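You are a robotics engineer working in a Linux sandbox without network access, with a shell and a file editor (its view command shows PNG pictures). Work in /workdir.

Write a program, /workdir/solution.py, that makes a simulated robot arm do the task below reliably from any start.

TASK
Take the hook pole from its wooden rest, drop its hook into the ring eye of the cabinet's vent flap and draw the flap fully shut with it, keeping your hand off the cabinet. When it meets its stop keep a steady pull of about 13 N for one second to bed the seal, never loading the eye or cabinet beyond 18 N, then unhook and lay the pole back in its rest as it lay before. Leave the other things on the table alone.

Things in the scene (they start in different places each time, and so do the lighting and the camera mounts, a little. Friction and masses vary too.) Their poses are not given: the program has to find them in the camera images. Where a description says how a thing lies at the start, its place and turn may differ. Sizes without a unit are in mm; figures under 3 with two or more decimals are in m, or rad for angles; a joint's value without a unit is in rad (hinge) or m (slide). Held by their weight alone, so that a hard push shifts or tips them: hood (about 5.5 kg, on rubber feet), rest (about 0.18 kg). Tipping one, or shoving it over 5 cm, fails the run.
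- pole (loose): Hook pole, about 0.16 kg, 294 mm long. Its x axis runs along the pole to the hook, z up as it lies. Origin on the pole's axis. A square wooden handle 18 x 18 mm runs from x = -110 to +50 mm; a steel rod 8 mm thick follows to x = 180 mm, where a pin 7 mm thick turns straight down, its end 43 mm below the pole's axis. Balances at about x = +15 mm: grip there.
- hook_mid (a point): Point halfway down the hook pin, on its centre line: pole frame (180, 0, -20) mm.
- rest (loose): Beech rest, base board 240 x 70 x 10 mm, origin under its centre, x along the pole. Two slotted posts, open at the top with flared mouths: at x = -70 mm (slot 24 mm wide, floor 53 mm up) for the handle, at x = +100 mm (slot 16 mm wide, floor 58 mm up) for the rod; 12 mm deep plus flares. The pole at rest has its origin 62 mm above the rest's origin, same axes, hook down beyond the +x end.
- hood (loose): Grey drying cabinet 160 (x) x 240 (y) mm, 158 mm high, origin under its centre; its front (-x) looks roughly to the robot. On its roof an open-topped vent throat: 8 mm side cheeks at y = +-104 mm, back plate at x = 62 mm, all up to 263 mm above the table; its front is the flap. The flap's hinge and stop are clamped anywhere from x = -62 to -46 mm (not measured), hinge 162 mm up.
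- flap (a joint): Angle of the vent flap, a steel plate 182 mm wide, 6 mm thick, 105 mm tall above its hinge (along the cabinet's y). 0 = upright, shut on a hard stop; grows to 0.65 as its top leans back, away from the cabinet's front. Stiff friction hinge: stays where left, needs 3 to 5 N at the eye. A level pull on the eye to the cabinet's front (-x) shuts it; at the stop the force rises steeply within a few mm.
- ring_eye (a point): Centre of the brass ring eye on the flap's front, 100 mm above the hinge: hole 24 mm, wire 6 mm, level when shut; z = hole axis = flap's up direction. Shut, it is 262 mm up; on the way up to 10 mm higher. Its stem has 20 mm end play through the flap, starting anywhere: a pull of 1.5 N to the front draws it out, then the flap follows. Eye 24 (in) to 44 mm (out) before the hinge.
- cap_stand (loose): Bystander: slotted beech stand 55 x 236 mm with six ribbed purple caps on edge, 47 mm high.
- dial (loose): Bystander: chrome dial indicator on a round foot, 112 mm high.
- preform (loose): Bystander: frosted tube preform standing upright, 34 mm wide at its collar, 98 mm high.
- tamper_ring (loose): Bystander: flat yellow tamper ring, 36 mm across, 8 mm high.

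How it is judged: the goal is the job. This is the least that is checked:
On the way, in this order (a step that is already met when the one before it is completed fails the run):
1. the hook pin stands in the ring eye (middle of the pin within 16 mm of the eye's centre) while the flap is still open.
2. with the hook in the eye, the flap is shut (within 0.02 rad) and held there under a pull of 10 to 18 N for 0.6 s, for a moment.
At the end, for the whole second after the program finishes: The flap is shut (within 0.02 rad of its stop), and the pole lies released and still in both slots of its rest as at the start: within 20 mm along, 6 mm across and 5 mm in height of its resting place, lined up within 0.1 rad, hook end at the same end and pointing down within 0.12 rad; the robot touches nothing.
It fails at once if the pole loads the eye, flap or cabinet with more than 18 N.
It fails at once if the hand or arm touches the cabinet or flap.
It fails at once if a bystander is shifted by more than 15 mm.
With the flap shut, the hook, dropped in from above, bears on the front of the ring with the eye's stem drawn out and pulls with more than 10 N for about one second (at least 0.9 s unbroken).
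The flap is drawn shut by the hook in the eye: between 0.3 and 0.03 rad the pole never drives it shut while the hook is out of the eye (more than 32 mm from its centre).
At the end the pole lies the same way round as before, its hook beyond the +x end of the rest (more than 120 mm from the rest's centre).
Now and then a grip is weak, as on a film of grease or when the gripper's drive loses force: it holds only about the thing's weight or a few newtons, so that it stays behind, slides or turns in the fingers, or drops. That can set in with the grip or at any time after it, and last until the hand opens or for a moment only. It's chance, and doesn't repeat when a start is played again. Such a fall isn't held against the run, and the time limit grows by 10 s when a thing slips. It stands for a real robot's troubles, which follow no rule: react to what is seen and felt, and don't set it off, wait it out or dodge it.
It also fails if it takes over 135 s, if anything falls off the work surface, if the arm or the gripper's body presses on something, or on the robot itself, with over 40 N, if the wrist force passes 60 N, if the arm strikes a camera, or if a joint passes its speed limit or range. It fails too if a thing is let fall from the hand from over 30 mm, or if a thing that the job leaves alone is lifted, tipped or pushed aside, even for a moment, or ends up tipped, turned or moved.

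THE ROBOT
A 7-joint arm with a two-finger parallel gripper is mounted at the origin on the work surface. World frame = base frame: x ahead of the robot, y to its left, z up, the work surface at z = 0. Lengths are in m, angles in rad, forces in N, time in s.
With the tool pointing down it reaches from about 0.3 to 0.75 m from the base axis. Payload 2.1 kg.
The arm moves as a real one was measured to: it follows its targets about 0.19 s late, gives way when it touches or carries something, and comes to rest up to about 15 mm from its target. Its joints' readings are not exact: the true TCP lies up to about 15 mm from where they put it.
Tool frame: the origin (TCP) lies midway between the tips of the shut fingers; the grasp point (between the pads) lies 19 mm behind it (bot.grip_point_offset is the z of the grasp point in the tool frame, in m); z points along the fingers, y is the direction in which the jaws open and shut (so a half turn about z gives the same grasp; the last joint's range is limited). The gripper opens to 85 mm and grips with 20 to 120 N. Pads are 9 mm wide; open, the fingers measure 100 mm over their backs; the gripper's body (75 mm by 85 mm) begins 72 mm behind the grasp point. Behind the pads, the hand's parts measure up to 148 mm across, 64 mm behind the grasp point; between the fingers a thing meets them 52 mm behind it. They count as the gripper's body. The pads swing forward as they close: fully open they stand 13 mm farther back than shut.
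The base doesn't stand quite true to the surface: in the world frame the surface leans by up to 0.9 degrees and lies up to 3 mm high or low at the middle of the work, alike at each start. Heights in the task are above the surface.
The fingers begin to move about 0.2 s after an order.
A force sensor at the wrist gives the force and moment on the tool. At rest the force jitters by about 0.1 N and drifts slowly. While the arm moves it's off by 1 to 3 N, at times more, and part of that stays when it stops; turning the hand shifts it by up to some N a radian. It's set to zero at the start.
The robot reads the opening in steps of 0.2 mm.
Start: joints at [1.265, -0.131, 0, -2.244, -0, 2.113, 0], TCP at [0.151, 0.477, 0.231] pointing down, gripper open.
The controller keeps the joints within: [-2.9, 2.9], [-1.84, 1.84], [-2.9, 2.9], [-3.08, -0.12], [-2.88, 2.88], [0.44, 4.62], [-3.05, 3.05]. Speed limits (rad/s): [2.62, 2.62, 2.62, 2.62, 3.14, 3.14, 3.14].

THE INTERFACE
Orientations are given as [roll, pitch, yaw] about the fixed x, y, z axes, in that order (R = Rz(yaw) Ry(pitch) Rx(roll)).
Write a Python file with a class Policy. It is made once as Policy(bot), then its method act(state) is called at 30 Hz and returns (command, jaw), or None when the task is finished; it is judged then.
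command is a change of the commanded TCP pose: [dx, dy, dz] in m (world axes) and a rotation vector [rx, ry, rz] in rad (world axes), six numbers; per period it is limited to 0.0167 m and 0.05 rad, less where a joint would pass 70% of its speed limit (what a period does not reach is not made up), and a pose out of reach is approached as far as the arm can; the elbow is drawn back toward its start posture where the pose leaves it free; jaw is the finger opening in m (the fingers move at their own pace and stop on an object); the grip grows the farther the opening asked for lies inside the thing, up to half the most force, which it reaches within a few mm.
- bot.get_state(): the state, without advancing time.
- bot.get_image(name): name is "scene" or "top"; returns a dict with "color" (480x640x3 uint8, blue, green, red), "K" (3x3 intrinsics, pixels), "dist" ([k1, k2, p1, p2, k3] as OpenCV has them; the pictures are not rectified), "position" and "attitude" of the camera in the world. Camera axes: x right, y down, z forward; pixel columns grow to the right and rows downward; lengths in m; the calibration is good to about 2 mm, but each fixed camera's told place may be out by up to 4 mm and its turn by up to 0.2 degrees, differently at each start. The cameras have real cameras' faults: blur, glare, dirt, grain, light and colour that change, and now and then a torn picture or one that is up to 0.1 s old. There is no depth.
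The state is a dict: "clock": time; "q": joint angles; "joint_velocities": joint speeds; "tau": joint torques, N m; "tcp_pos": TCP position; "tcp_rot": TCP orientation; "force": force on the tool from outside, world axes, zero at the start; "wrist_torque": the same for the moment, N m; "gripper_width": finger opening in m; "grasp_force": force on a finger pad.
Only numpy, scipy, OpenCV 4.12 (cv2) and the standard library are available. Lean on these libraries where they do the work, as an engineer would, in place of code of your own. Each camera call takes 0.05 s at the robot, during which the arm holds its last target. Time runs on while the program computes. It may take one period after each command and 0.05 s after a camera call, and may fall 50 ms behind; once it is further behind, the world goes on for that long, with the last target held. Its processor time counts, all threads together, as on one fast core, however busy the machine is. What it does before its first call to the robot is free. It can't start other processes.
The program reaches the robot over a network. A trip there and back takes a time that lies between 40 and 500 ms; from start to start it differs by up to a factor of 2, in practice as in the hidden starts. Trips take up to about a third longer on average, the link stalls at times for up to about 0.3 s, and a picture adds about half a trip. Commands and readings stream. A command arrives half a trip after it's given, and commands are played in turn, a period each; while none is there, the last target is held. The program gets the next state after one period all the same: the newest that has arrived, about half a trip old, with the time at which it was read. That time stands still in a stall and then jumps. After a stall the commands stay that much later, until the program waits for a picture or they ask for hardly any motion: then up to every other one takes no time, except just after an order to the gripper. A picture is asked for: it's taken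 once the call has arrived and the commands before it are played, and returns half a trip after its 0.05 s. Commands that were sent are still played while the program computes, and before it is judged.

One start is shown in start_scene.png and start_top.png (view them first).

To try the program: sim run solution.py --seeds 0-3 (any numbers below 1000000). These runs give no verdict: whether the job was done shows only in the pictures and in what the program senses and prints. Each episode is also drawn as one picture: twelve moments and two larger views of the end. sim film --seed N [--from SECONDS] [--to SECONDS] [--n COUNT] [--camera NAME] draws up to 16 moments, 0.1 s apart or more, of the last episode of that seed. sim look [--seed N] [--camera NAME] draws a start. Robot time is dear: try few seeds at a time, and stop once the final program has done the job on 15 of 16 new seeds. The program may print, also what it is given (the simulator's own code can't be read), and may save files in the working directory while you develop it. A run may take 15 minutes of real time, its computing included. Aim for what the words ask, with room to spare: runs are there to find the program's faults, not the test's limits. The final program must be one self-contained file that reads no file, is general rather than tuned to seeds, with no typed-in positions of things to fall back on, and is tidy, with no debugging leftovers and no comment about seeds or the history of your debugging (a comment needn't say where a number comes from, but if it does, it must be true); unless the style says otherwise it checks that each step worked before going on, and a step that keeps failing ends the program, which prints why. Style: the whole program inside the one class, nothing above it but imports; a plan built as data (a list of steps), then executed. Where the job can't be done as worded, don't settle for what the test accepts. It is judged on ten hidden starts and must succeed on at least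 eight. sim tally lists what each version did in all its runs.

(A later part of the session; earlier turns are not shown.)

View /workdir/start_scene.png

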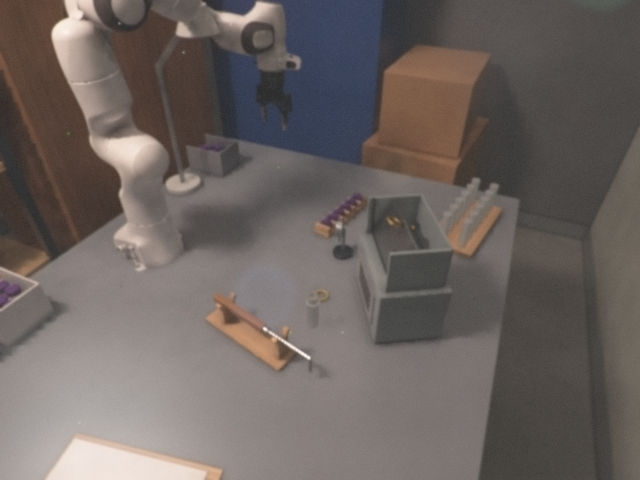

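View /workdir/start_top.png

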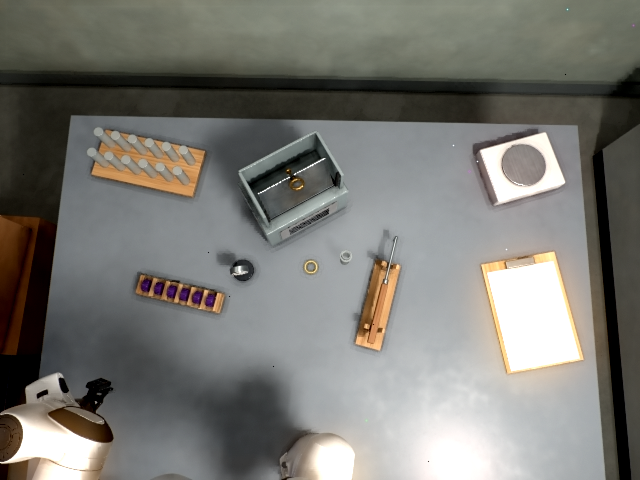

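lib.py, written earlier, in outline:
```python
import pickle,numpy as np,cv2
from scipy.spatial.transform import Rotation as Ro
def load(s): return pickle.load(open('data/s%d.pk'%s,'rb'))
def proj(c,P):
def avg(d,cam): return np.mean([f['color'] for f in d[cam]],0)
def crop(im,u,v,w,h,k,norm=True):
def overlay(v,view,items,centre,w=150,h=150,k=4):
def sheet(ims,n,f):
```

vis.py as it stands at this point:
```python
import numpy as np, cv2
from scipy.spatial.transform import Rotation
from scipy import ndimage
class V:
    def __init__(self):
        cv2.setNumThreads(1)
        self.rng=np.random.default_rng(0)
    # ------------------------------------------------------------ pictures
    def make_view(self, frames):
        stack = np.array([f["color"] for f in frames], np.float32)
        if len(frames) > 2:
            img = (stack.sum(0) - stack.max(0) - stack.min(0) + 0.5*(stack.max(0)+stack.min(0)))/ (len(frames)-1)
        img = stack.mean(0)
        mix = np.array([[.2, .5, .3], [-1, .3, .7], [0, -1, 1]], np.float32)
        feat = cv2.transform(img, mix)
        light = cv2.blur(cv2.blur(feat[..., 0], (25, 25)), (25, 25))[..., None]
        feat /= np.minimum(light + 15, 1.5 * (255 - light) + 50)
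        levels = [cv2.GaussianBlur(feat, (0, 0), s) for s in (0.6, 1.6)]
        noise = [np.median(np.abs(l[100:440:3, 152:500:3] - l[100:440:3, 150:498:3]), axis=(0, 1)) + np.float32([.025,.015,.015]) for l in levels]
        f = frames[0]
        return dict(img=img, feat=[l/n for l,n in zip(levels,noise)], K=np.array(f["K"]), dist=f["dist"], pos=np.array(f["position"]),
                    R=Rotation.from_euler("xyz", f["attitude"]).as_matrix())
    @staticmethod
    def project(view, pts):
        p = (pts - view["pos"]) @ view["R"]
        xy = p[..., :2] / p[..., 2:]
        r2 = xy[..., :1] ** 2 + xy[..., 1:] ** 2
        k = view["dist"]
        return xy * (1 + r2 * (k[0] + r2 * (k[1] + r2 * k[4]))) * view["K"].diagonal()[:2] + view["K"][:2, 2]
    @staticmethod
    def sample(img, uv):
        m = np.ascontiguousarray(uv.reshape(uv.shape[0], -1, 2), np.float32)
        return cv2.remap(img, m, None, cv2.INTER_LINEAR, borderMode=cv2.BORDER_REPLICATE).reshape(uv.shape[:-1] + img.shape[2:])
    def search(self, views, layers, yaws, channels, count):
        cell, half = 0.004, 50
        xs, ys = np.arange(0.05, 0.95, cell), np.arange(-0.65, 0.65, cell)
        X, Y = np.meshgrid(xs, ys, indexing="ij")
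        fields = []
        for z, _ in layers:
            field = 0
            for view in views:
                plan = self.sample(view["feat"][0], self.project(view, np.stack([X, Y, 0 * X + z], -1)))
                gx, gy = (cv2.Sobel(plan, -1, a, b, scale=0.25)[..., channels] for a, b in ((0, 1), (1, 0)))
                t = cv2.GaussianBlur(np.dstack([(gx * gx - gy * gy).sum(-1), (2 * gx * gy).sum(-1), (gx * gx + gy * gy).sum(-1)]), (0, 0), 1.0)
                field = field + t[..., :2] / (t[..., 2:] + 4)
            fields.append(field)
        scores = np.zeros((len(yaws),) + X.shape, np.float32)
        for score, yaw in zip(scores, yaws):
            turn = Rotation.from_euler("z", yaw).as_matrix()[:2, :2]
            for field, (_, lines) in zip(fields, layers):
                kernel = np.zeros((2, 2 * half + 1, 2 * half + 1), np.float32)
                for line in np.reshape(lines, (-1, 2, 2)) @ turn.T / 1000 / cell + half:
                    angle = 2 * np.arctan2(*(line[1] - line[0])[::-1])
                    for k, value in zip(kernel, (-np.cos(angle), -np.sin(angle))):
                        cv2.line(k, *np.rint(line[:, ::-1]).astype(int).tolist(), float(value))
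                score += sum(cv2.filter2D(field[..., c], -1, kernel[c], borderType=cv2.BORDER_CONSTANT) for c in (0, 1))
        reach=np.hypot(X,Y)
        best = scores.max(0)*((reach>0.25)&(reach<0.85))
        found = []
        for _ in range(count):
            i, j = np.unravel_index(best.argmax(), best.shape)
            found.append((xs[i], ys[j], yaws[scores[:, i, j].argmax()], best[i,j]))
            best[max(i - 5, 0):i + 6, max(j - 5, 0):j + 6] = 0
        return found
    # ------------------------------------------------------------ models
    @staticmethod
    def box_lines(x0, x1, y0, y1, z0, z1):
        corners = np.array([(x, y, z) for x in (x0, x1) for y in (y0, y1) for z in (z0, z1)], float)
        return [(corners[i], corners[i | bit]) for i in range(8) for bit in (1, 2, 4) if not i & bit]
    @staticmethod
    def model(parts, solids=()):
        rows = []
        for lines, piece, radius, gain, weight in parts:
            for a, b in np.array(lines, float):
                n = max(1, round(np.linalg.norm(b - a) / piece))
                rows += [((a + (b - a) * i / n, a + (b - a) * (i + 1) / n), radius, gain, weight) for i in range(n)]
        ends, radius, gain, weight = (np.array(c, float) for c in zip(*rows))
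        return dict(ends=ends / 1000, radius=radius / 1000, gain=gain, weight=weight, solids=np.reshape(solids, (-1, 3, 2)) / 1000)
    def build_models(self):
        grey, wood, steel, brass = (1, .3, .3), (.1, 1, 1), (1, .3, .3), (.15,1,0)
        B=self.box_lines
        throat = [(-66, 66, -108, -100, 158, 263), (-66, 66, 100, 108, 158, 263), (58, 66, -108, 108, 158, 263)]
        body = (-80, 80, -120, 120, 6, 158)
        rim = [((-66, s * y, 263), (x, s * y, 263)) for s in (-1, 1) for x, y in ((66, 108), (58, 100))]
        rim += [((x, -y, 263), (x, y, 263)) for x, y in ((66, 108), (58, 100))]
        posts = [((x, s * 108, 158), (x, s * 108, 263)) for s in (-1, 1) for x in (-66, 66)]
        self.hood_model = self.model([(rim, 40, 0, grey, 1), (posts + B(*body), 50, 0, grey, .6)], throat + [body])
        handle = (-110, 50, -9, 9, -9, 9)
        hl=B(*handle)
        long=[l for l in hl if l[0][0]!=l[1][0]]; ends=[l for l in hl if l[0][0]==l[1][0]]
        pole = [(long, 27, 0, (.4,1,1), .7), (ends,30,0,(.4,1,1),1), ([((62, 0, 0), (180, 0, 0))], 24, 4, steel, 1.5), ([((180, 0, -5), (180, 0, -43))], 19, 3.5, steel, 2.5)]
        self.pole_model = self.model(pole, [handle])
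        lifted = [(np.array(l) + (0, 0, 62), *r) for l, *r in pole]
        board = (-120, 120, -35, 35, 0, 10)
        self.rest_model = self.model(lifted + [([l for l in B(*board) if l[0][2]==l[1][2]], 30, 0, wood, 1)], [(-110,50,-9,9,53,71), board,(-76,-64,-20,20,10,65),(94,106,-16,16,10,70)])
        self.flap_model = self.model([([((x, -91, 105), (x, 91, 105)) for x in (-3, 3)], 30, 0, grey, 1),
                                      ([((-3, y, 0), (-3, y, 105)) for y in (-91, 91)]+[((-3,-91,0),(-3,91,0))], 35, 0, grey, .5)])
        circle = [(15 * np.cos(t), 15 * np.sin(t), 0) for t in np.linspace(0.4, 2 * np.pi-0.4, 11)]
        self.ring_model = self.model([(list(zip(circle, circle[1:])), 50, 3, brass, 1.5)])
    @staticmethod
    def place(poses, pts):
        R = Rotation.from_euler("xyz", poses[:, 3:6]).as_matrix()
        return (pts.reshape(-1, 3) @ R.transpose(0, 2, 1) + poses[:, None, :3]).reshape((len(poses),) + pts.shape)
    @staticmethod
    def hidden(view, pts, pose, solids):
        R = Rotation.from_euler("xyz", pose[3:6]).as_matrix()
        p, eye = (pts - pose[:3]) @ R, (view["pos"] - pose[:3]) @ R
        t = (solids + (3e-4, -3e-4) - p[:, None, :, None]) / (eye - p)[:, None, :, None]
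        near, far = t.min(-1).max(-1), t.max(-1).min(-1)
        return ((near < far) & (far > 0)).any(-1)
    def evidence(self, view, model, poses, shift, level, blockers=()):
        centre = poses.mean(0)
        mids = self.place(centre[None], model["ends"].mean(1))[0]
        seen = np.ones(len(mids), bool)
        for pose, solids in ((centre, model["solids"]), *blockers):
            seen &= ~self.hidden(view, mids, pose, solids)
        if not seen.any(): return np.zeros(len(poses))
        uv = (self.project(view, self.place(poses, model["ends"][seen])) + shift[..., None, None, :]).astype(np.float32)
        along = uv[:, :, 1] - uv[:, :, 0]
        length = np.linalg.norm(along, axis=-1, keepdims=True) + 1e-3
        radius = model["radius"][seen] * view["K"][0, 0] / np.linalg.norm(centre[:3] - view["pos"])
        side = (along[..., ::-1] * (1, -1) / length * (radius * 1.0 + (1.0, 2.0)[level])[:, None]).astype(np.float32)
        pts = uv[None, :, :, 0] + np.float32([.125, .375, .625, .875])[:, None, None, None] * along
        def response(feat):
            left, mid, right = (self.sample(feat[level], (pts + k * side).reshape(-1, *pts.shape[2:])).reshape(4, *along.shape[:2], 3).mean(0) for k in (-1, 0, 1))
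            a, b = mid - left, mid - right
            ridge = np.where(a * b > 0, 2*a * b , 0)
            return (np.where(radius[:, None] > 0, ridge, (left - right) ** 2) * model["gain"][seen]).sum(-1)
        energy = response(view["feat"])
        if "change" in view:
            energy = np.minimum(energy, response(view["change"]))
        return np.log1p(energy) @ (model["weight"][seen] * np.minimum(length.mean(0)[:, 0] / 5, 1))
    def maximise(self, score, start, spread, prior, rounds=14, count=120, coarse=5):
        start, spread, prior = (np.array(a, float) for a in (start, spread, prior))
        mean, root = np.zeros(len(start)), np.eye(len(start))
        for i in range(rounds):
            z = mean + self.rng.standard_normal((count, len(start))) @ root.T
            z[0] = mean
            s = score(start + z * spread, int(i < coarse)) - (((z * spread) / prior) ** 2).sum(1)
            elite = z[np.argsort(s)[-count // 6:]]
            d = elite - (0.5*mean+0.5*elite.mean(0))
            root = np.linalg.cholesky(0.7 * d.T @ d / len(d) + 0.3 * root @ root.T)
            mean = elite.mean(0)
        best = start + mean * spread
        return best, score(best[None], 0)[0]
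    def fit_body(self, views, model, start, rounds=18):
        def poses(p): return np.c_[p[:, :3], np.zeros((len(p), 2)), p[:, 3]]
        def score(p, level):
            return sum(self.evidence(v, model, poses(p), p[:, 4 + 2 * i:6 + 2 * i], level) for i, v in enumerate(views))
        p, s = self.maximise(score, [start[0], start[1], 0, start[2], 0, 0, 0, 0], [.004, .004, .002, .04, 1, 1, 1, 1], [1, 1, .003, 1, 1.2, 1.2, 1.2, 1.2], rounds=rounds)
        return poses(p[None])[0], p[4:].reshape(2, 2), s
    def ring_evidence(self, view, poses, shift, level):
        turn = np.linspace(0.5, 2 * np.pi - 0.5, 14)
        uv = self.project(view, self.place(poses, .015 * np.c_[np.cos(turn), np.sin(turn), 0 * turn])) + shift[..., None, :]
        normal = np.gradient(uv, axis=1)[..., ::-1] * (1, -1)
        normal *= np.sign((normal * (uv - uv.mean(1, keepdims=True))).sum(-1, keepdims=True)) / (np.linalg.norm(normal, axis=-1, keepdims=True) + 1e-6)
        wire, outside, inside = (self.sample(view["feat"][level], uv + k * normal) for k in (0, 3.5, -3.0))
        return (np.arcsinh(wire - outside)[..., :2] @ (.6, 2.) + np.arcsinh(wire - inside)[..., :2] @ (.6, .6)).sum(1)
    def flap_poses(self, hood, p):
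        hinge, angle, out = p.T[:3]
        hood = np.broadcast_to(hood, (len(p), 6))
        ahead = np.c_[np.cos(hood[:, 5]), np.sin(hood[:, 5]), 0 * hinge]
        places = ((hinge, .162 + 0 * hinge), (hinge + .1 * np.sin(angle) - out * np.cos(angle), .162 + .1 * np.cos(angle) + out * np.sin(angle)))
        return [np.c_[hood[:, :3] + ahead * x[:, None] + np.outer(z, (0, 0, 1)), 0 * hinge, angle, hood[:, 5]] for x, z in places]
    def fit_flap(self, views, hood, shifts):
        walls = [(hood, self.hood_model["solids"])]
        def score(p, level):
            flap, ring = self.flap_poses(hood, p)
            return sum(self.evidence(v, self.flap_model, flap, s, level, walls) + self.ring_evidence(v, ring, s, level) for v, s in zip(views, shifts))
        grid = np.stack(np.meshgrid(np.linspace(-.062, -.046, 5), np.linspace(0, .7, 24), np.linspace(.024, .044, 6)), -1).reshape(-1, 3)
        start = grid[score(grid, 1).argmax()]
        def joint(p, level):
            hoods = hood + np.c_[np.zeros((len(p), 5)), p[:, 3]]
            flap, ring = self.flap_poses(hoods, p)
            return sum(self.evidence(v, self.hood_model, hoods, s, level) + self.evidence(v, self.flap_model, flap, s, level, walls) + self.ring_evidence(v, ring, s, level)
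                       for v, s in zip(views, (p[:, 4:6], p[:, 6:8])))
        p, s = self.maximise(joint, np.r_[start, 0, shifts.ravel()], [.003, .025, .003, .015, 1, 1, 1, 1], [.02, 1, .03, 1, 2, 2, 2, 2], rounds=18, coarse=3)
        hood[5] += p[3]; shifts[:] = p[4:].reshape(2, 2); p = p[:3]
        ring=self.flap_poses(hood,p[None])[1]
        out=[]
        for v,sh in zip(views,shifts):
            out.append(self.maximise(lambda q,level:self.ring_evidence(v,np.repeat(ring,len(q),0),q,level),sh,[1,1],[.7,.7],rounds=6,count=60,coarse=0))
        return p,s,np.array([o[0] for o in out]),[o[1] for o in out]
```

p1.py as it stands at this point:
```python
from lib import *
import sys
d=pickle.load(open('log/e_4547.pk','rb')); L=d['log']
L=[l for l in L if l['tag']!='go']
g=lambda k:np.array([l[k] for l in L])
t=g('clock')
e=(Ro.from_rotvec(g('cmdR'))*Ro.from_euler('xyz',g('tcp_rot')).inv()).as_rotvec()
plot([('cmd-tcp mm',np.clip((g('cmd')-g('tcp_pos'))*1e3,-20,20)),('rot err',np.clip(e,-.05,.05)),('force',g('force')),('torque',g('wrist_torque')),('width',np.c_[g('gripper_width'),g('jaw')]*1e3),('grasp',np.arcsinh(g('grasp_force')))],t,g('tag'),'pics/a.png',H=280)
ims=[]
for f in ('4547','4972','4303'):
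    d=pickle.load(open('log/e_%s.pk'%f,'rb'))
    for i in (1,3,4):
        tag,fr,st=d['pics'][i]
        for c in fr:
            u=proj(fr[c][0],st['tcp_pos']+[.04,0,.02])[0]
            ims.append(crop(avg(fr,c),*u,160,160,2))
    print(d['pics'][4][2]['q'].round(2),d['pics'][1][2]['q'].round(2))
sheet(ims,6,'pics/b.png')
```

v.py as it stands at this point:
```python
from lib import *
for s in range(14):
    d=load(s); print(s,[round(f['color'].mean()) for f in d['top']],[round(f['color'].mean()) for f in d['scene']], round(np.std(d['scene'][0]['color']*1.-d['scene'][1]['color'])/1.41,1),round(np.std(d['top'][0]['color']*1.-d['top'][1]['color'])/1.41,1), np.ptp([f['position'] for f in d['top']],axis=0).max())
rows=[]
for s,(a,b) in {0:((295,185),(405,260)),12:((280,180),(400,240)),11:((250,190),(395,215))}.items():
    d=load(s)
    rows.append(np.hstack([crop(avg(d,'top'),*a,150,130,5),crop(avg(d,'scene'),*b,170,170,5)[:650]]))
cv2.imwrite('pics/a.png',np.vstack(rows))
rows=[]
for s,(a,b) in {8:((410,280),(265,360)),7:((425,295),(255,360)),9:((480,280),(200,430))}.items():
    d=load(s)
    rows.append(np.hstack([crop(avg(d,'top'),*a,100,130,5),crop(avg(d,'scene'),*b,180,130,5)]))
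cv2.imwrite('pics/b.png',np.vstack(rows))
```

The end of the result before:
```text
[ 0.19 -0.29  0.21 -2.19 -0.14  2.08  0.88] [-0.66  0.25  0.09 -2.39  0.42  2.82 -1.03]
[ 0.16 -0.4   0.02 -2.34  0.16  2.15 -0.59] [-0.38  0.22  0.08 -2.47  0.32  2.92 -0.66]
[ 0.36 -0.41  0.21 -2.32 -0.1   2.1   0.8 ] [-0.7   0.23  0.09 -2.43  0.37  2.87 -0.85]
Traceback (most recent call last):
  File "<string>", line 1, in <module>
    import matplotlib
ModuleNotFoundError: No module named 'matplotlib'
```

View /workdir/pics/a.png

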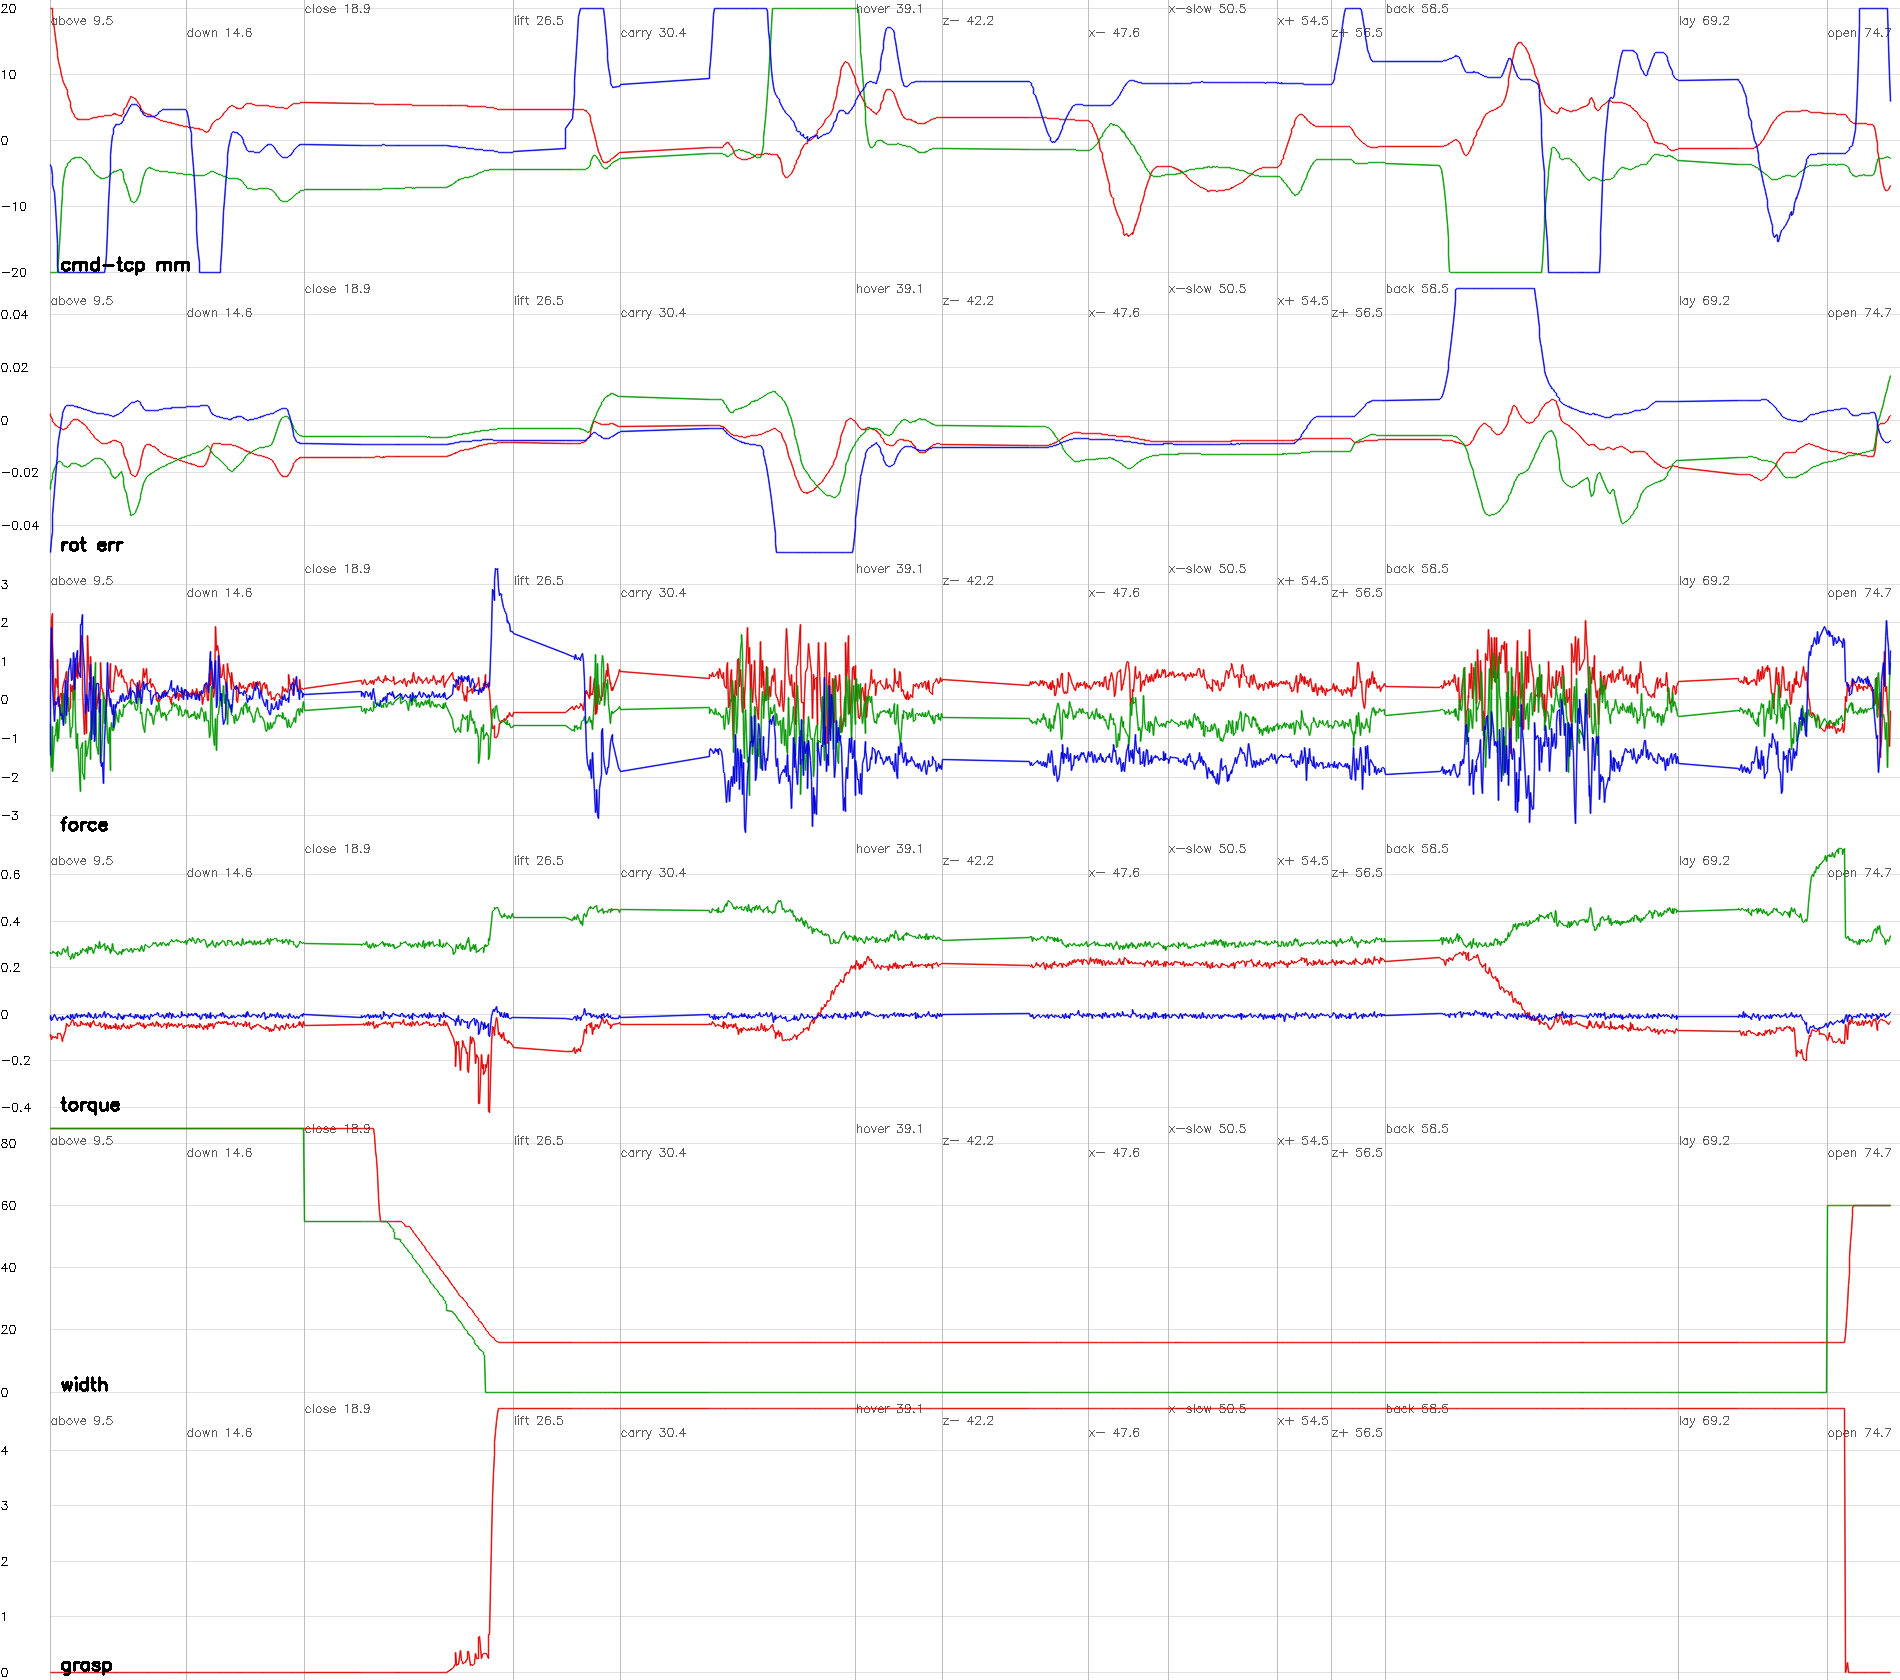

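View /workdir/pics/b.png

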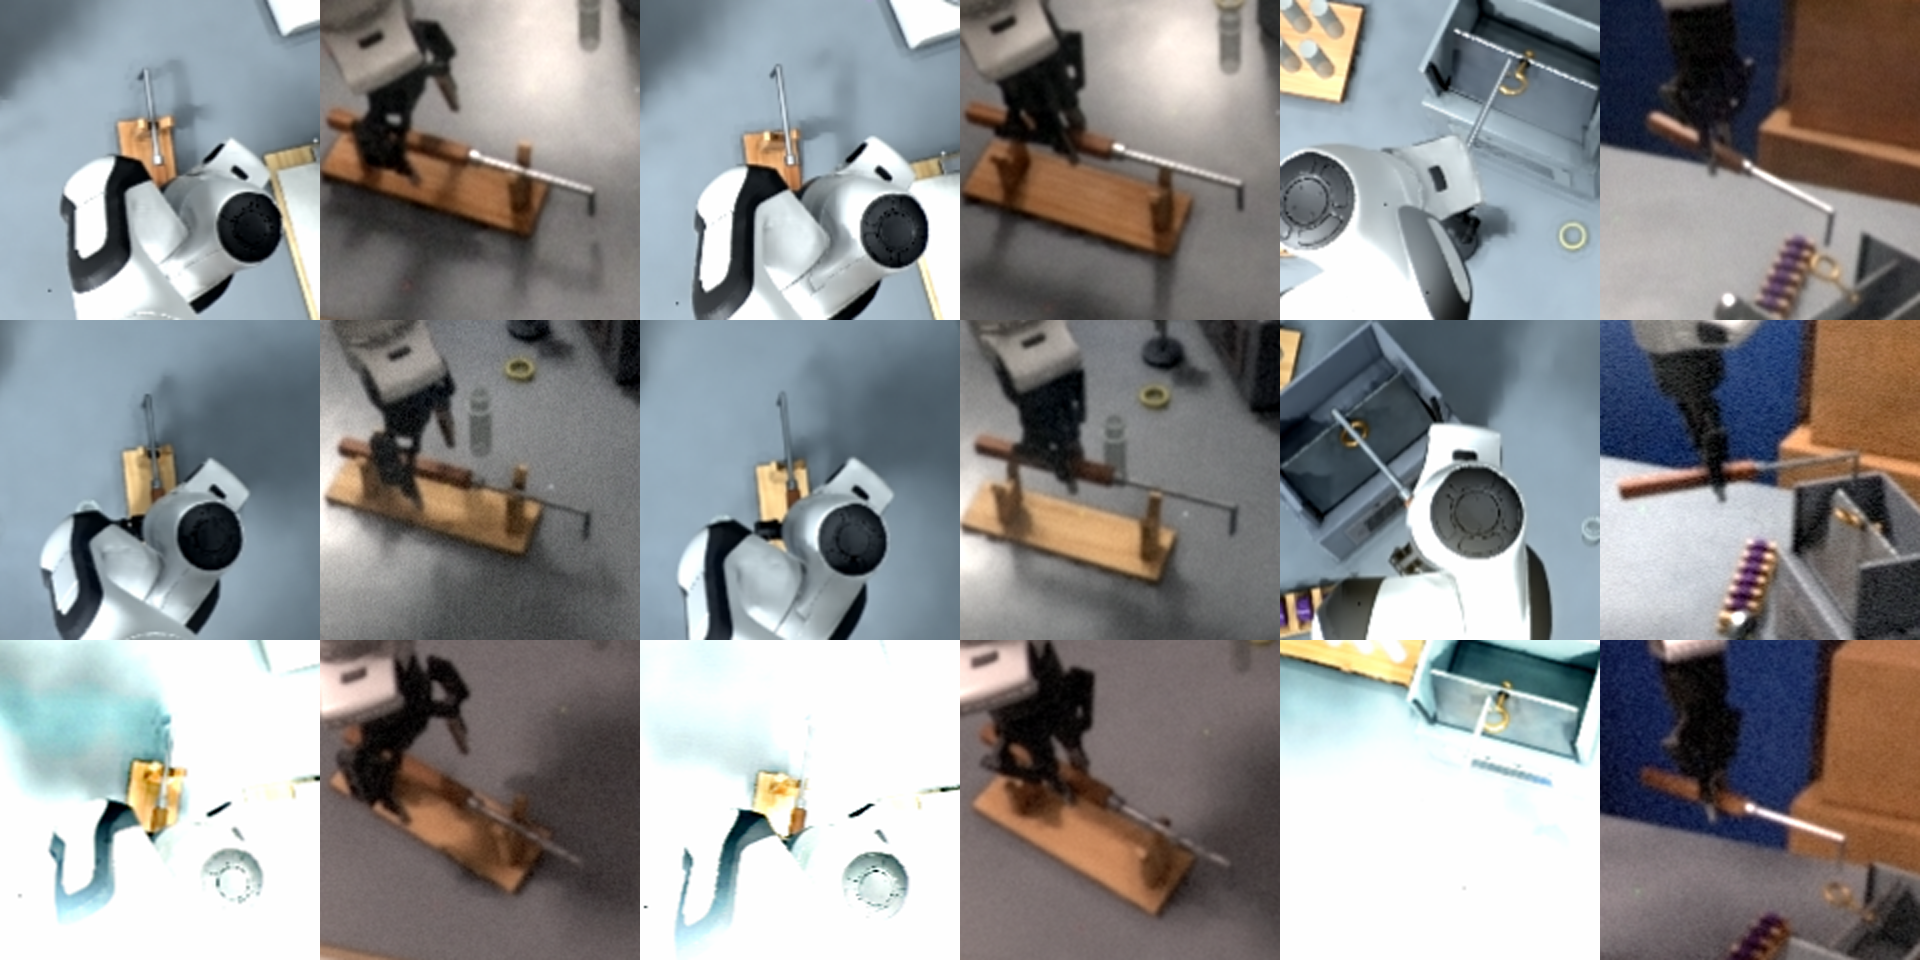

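```bash
cd /workdir; python3 - <<'E'
s=open('vis.py').read()
s=s.replace("        self.pole_model = self.model(pole, [handle])","        pole += [([((184, -4, 0), (184, 4, 0))], 20, 0, steel, 2), ([((50, 0, 0), (62, 0, 0))], 20, 6, steel, 1)]\n        self.pole_model = self.model(pole, [handle])")
s+='''    def fit_pole(self, views, shifts, guess, blockers, spread, prior):
        def poses(p):
            out = np.c_[p[:, :3], 0 * p[:, 0] + guess[3], p[:, 3:]]
            out[:, :3] -= Rotation.from_euler("xyz", out[:, 3:]).apply([.12, 0, 0])
            return out
        def score(p, level):
            return sum(self.evidence(v, self.pole_model, poses(p), s, level, blockers) for v, s in zip(views, shifts))
        start = np.r_[self.place(guess[None], np.array([.12, 0, 0]))[0], guess[4:]]
        o=[self.maximise(score, start, spread, prior, rounds=16, count=200, coarse=6) for _ in range(3)]
        p, s = max(o, key=lambda a:a[1])
        return poses(p[None])[0], s,[round(a[1]) for a in o],[round(self.evidence(v, self.pole_model, poses(p[None]), s, 0, blockers)[0]) for v, s in zip(views, shifts)]
'''
open('vis.py','w').write(s)
E
cat > t4.py <<'E'
from lib import *
from vis import *
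import time
np.set_printoptions(suppress=True,precision=1,linewidth=200)
v=V(); v.build_models(); ims=[]
for f in ('4547','4972','4303'):
    d=pickle.load(open('log/e_%s.pk'%f,'rb')); I=d['info']
    B=[v.make_view(x) for x in d['pics'][0][1].values()]
    L=[l for l in d['log'] if l['tag']=='close']; w=[l['gripper_width'] for l in L if l['grasp_force']>0.02]; print('touch width',w[0]*1e3, np.mean([l['wrist_torque']-L[0]['wrist_torque'] for l in L if .02<l['grasp_force']<1],0)*100)
    for i in (1,2,3,4,5,6,7):
        tag,fr,st=d['pics'][i]
        W=[v.make_view(x) for x in fr.values()]
        if i in(3,4,5,6):
            for w,b in zip(W,B): w['change']=[x-y for x,y in zip(w['feat'],b['feat'])]
        R=Ro.from_euler('xyz',st['tcp_rot']); Rp=R*Ro.from_euler('xyz',[np.pi,-.25,0]).inv()
        g=np.r_[st['tcp_pos']+R.apply([0,0,-.0187])-Rp.apply([.015,0,0]),Rp.as_euler('xyz')]
        if i==7: g=I['rest'][0]+[0,0,.062,0,0,0]
        sh=I['rs'] if i in(4,5) else I['rest'][1]
        bl=[(np.r_[st['tcp_pos'],st['tcp_rot']],np.reshape([(-12,12,-35,35,-70,0),(-38,38,-55,55,-170,-70),(-200,45,-200,200,-450,-250)],(-1,3,2))/1000)]
        t=time.process_time()
        p,s,o,e=v.fit_pole(W,sh,g,bl,[.008,.008,.008,.03,.03],[.01,.01,.01,.04,.03])
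        print(tag,Rp.inv().apply(p[:3]-g[:3])*1e3,(p[3:]-g[3:])*1e3,'hook',Rp.inv().apply(v.place(p[None],np.array([.18,0,0]))[0]-v.place(g[None],np.array([.18,0,0]))[0])*1e3,o,e,round(time.process_time()-t,2))
        if i in(3,4,5): ims+=[overlay(v,w,[(v.pole_model,p,s_,(0,255,0))],v.place(p[None],np.array([.1,0,0]))[0],105,105,3) for w,s_ in zip(W,sh)]
sheet(ims,6,'pics/b.png')
E
python3 t4.py
```

View /workdir/pics/b.png

```text
touch width 34.224 [-13.9  -1.7  -3.8]
down [-1.3  0.9  0.1] [  0.   -9.8 -13.8] hook [-1.4 -1.6  1.9] [146, 146, 146] [55, 91] 0.31
close [-1.   9.3  0. ] [ 0.  -4.  -6.4] hook [-1.   8.2  0.7] [136, 136, 136] [52, 84] 0.29
lift [-0.8  9.6 -0.9] [ 0.  -6.5 -7.9] hook [-0.8  8.2  0.3] [141, 140, 141] [54, 88] 0.37
hover [ 2.  -4.1 -1.9] [ 0.  12.   4.8] hook [ 1.9 -3.3 -4.1] [158, 158, 158] [37, 121] 0.37
z+ [ 4.5 -2.5 -2.6] [  0.  -10.8 -22.9] hook [ 4.4 -6.6 -0.6] [177, 174, 177] [41, 136] 0.38
back [0.8 9.2 1.1] [ 0.  12.3 -9.3] hook [ 0.8  7.5 -1.1] [136, 136, 136] [52, 84] 0.38
open [1.5 5.8 2. ] [ 0.  -3.5  2.6] hook [1.5 6.3 2.6] [122, 122, 122] [35, 87] 0.37
touch width 29.072 [-12.7  -0.4  -2.7]
down [ 0.9 -0.1 -2.1] [  0.   21.4 -12.4] hook [ 0.9 -2.4 -5.9] [110, 110, 110] [43, 66] 0.33
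close [ 0.7  5.6 -4. ] [  0.   18.2 -10.9] hook [ 0.7  3.7 -7.2] [117, 117, 117] [47, 70] 0.3
lift [ 1.5  3.6 -1.2] [ 0.  14.8 -9.3] hook [ 1.5  2.  -3.9] [110, 109, 109] [35, 74] 0.42
hover [4.6 6.1 1. ] [  0.  -18.4 -20.8] hook [4.6 2.3 4.3] [177, 177, 177] [79, 98] 0.39
z+ [5.3 6.4 2.2] [  0.  -15.8 -19. ] hook [5.2 2.9 5. ] [203, 203, 203] [95, 107] 0.3
back [ 1.2  5.7 -4.2] [  0.   14.2 -10.4] hook [ 1.1  3.9 -6.8] [103, 108, 108] [36, 71] 0.25
open [-7.6  1.8 -4.9] [ 0.   3.5 -0. ] hook [-7.6  1.8 -5.5] [81, 78, 81] [19, 63] 0.23
touch width 21.16 [-3.6 -0.5 -1.7]
down [-3.6 -0.7 -2.2] [ 0.   9.7 14.5] hook [-3.6  1.9 -3.9] [84, 84, 84] [35, 49] 0.18
close [-4.7  2.8 -2.1] [ 0.  10.6 -4.2] hook [-4.7  2.  -4. ] [76, 76, 76] [25, 51] 0.2
lift [-4.1  4.  -6.7] [  0.  -13.5  -9.4] hook [-4.1  2.2 -4.3] [75, 75, 75] [23, 52] 0.25
hover [ 1.6 -0.9 -3.8] [  0.   -1.7 -37.1] hook [ 1.5 -7.6 -3.4] [177, 178, 178] [36, 141] 0.3
z+ [-0.4 -1.5 -3.9] [  0.    5.5 -14.7] hook [-0.4 -4.1 -4.8] [151, 151, 151] [9, 142] 0.29
back [-3.3  2.8 -6.6] [  0.  -22.2  -5.7] hook [-3.3  1.8 -2.6] [86, 86, 86] [41, 46] 0.3
open [-4.5  5.2 -5.1] [  0.  -32.8  -2.3] hook [-4.3  4.7  0.8] [102, 102, 102] [14, 88] 0.38
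```

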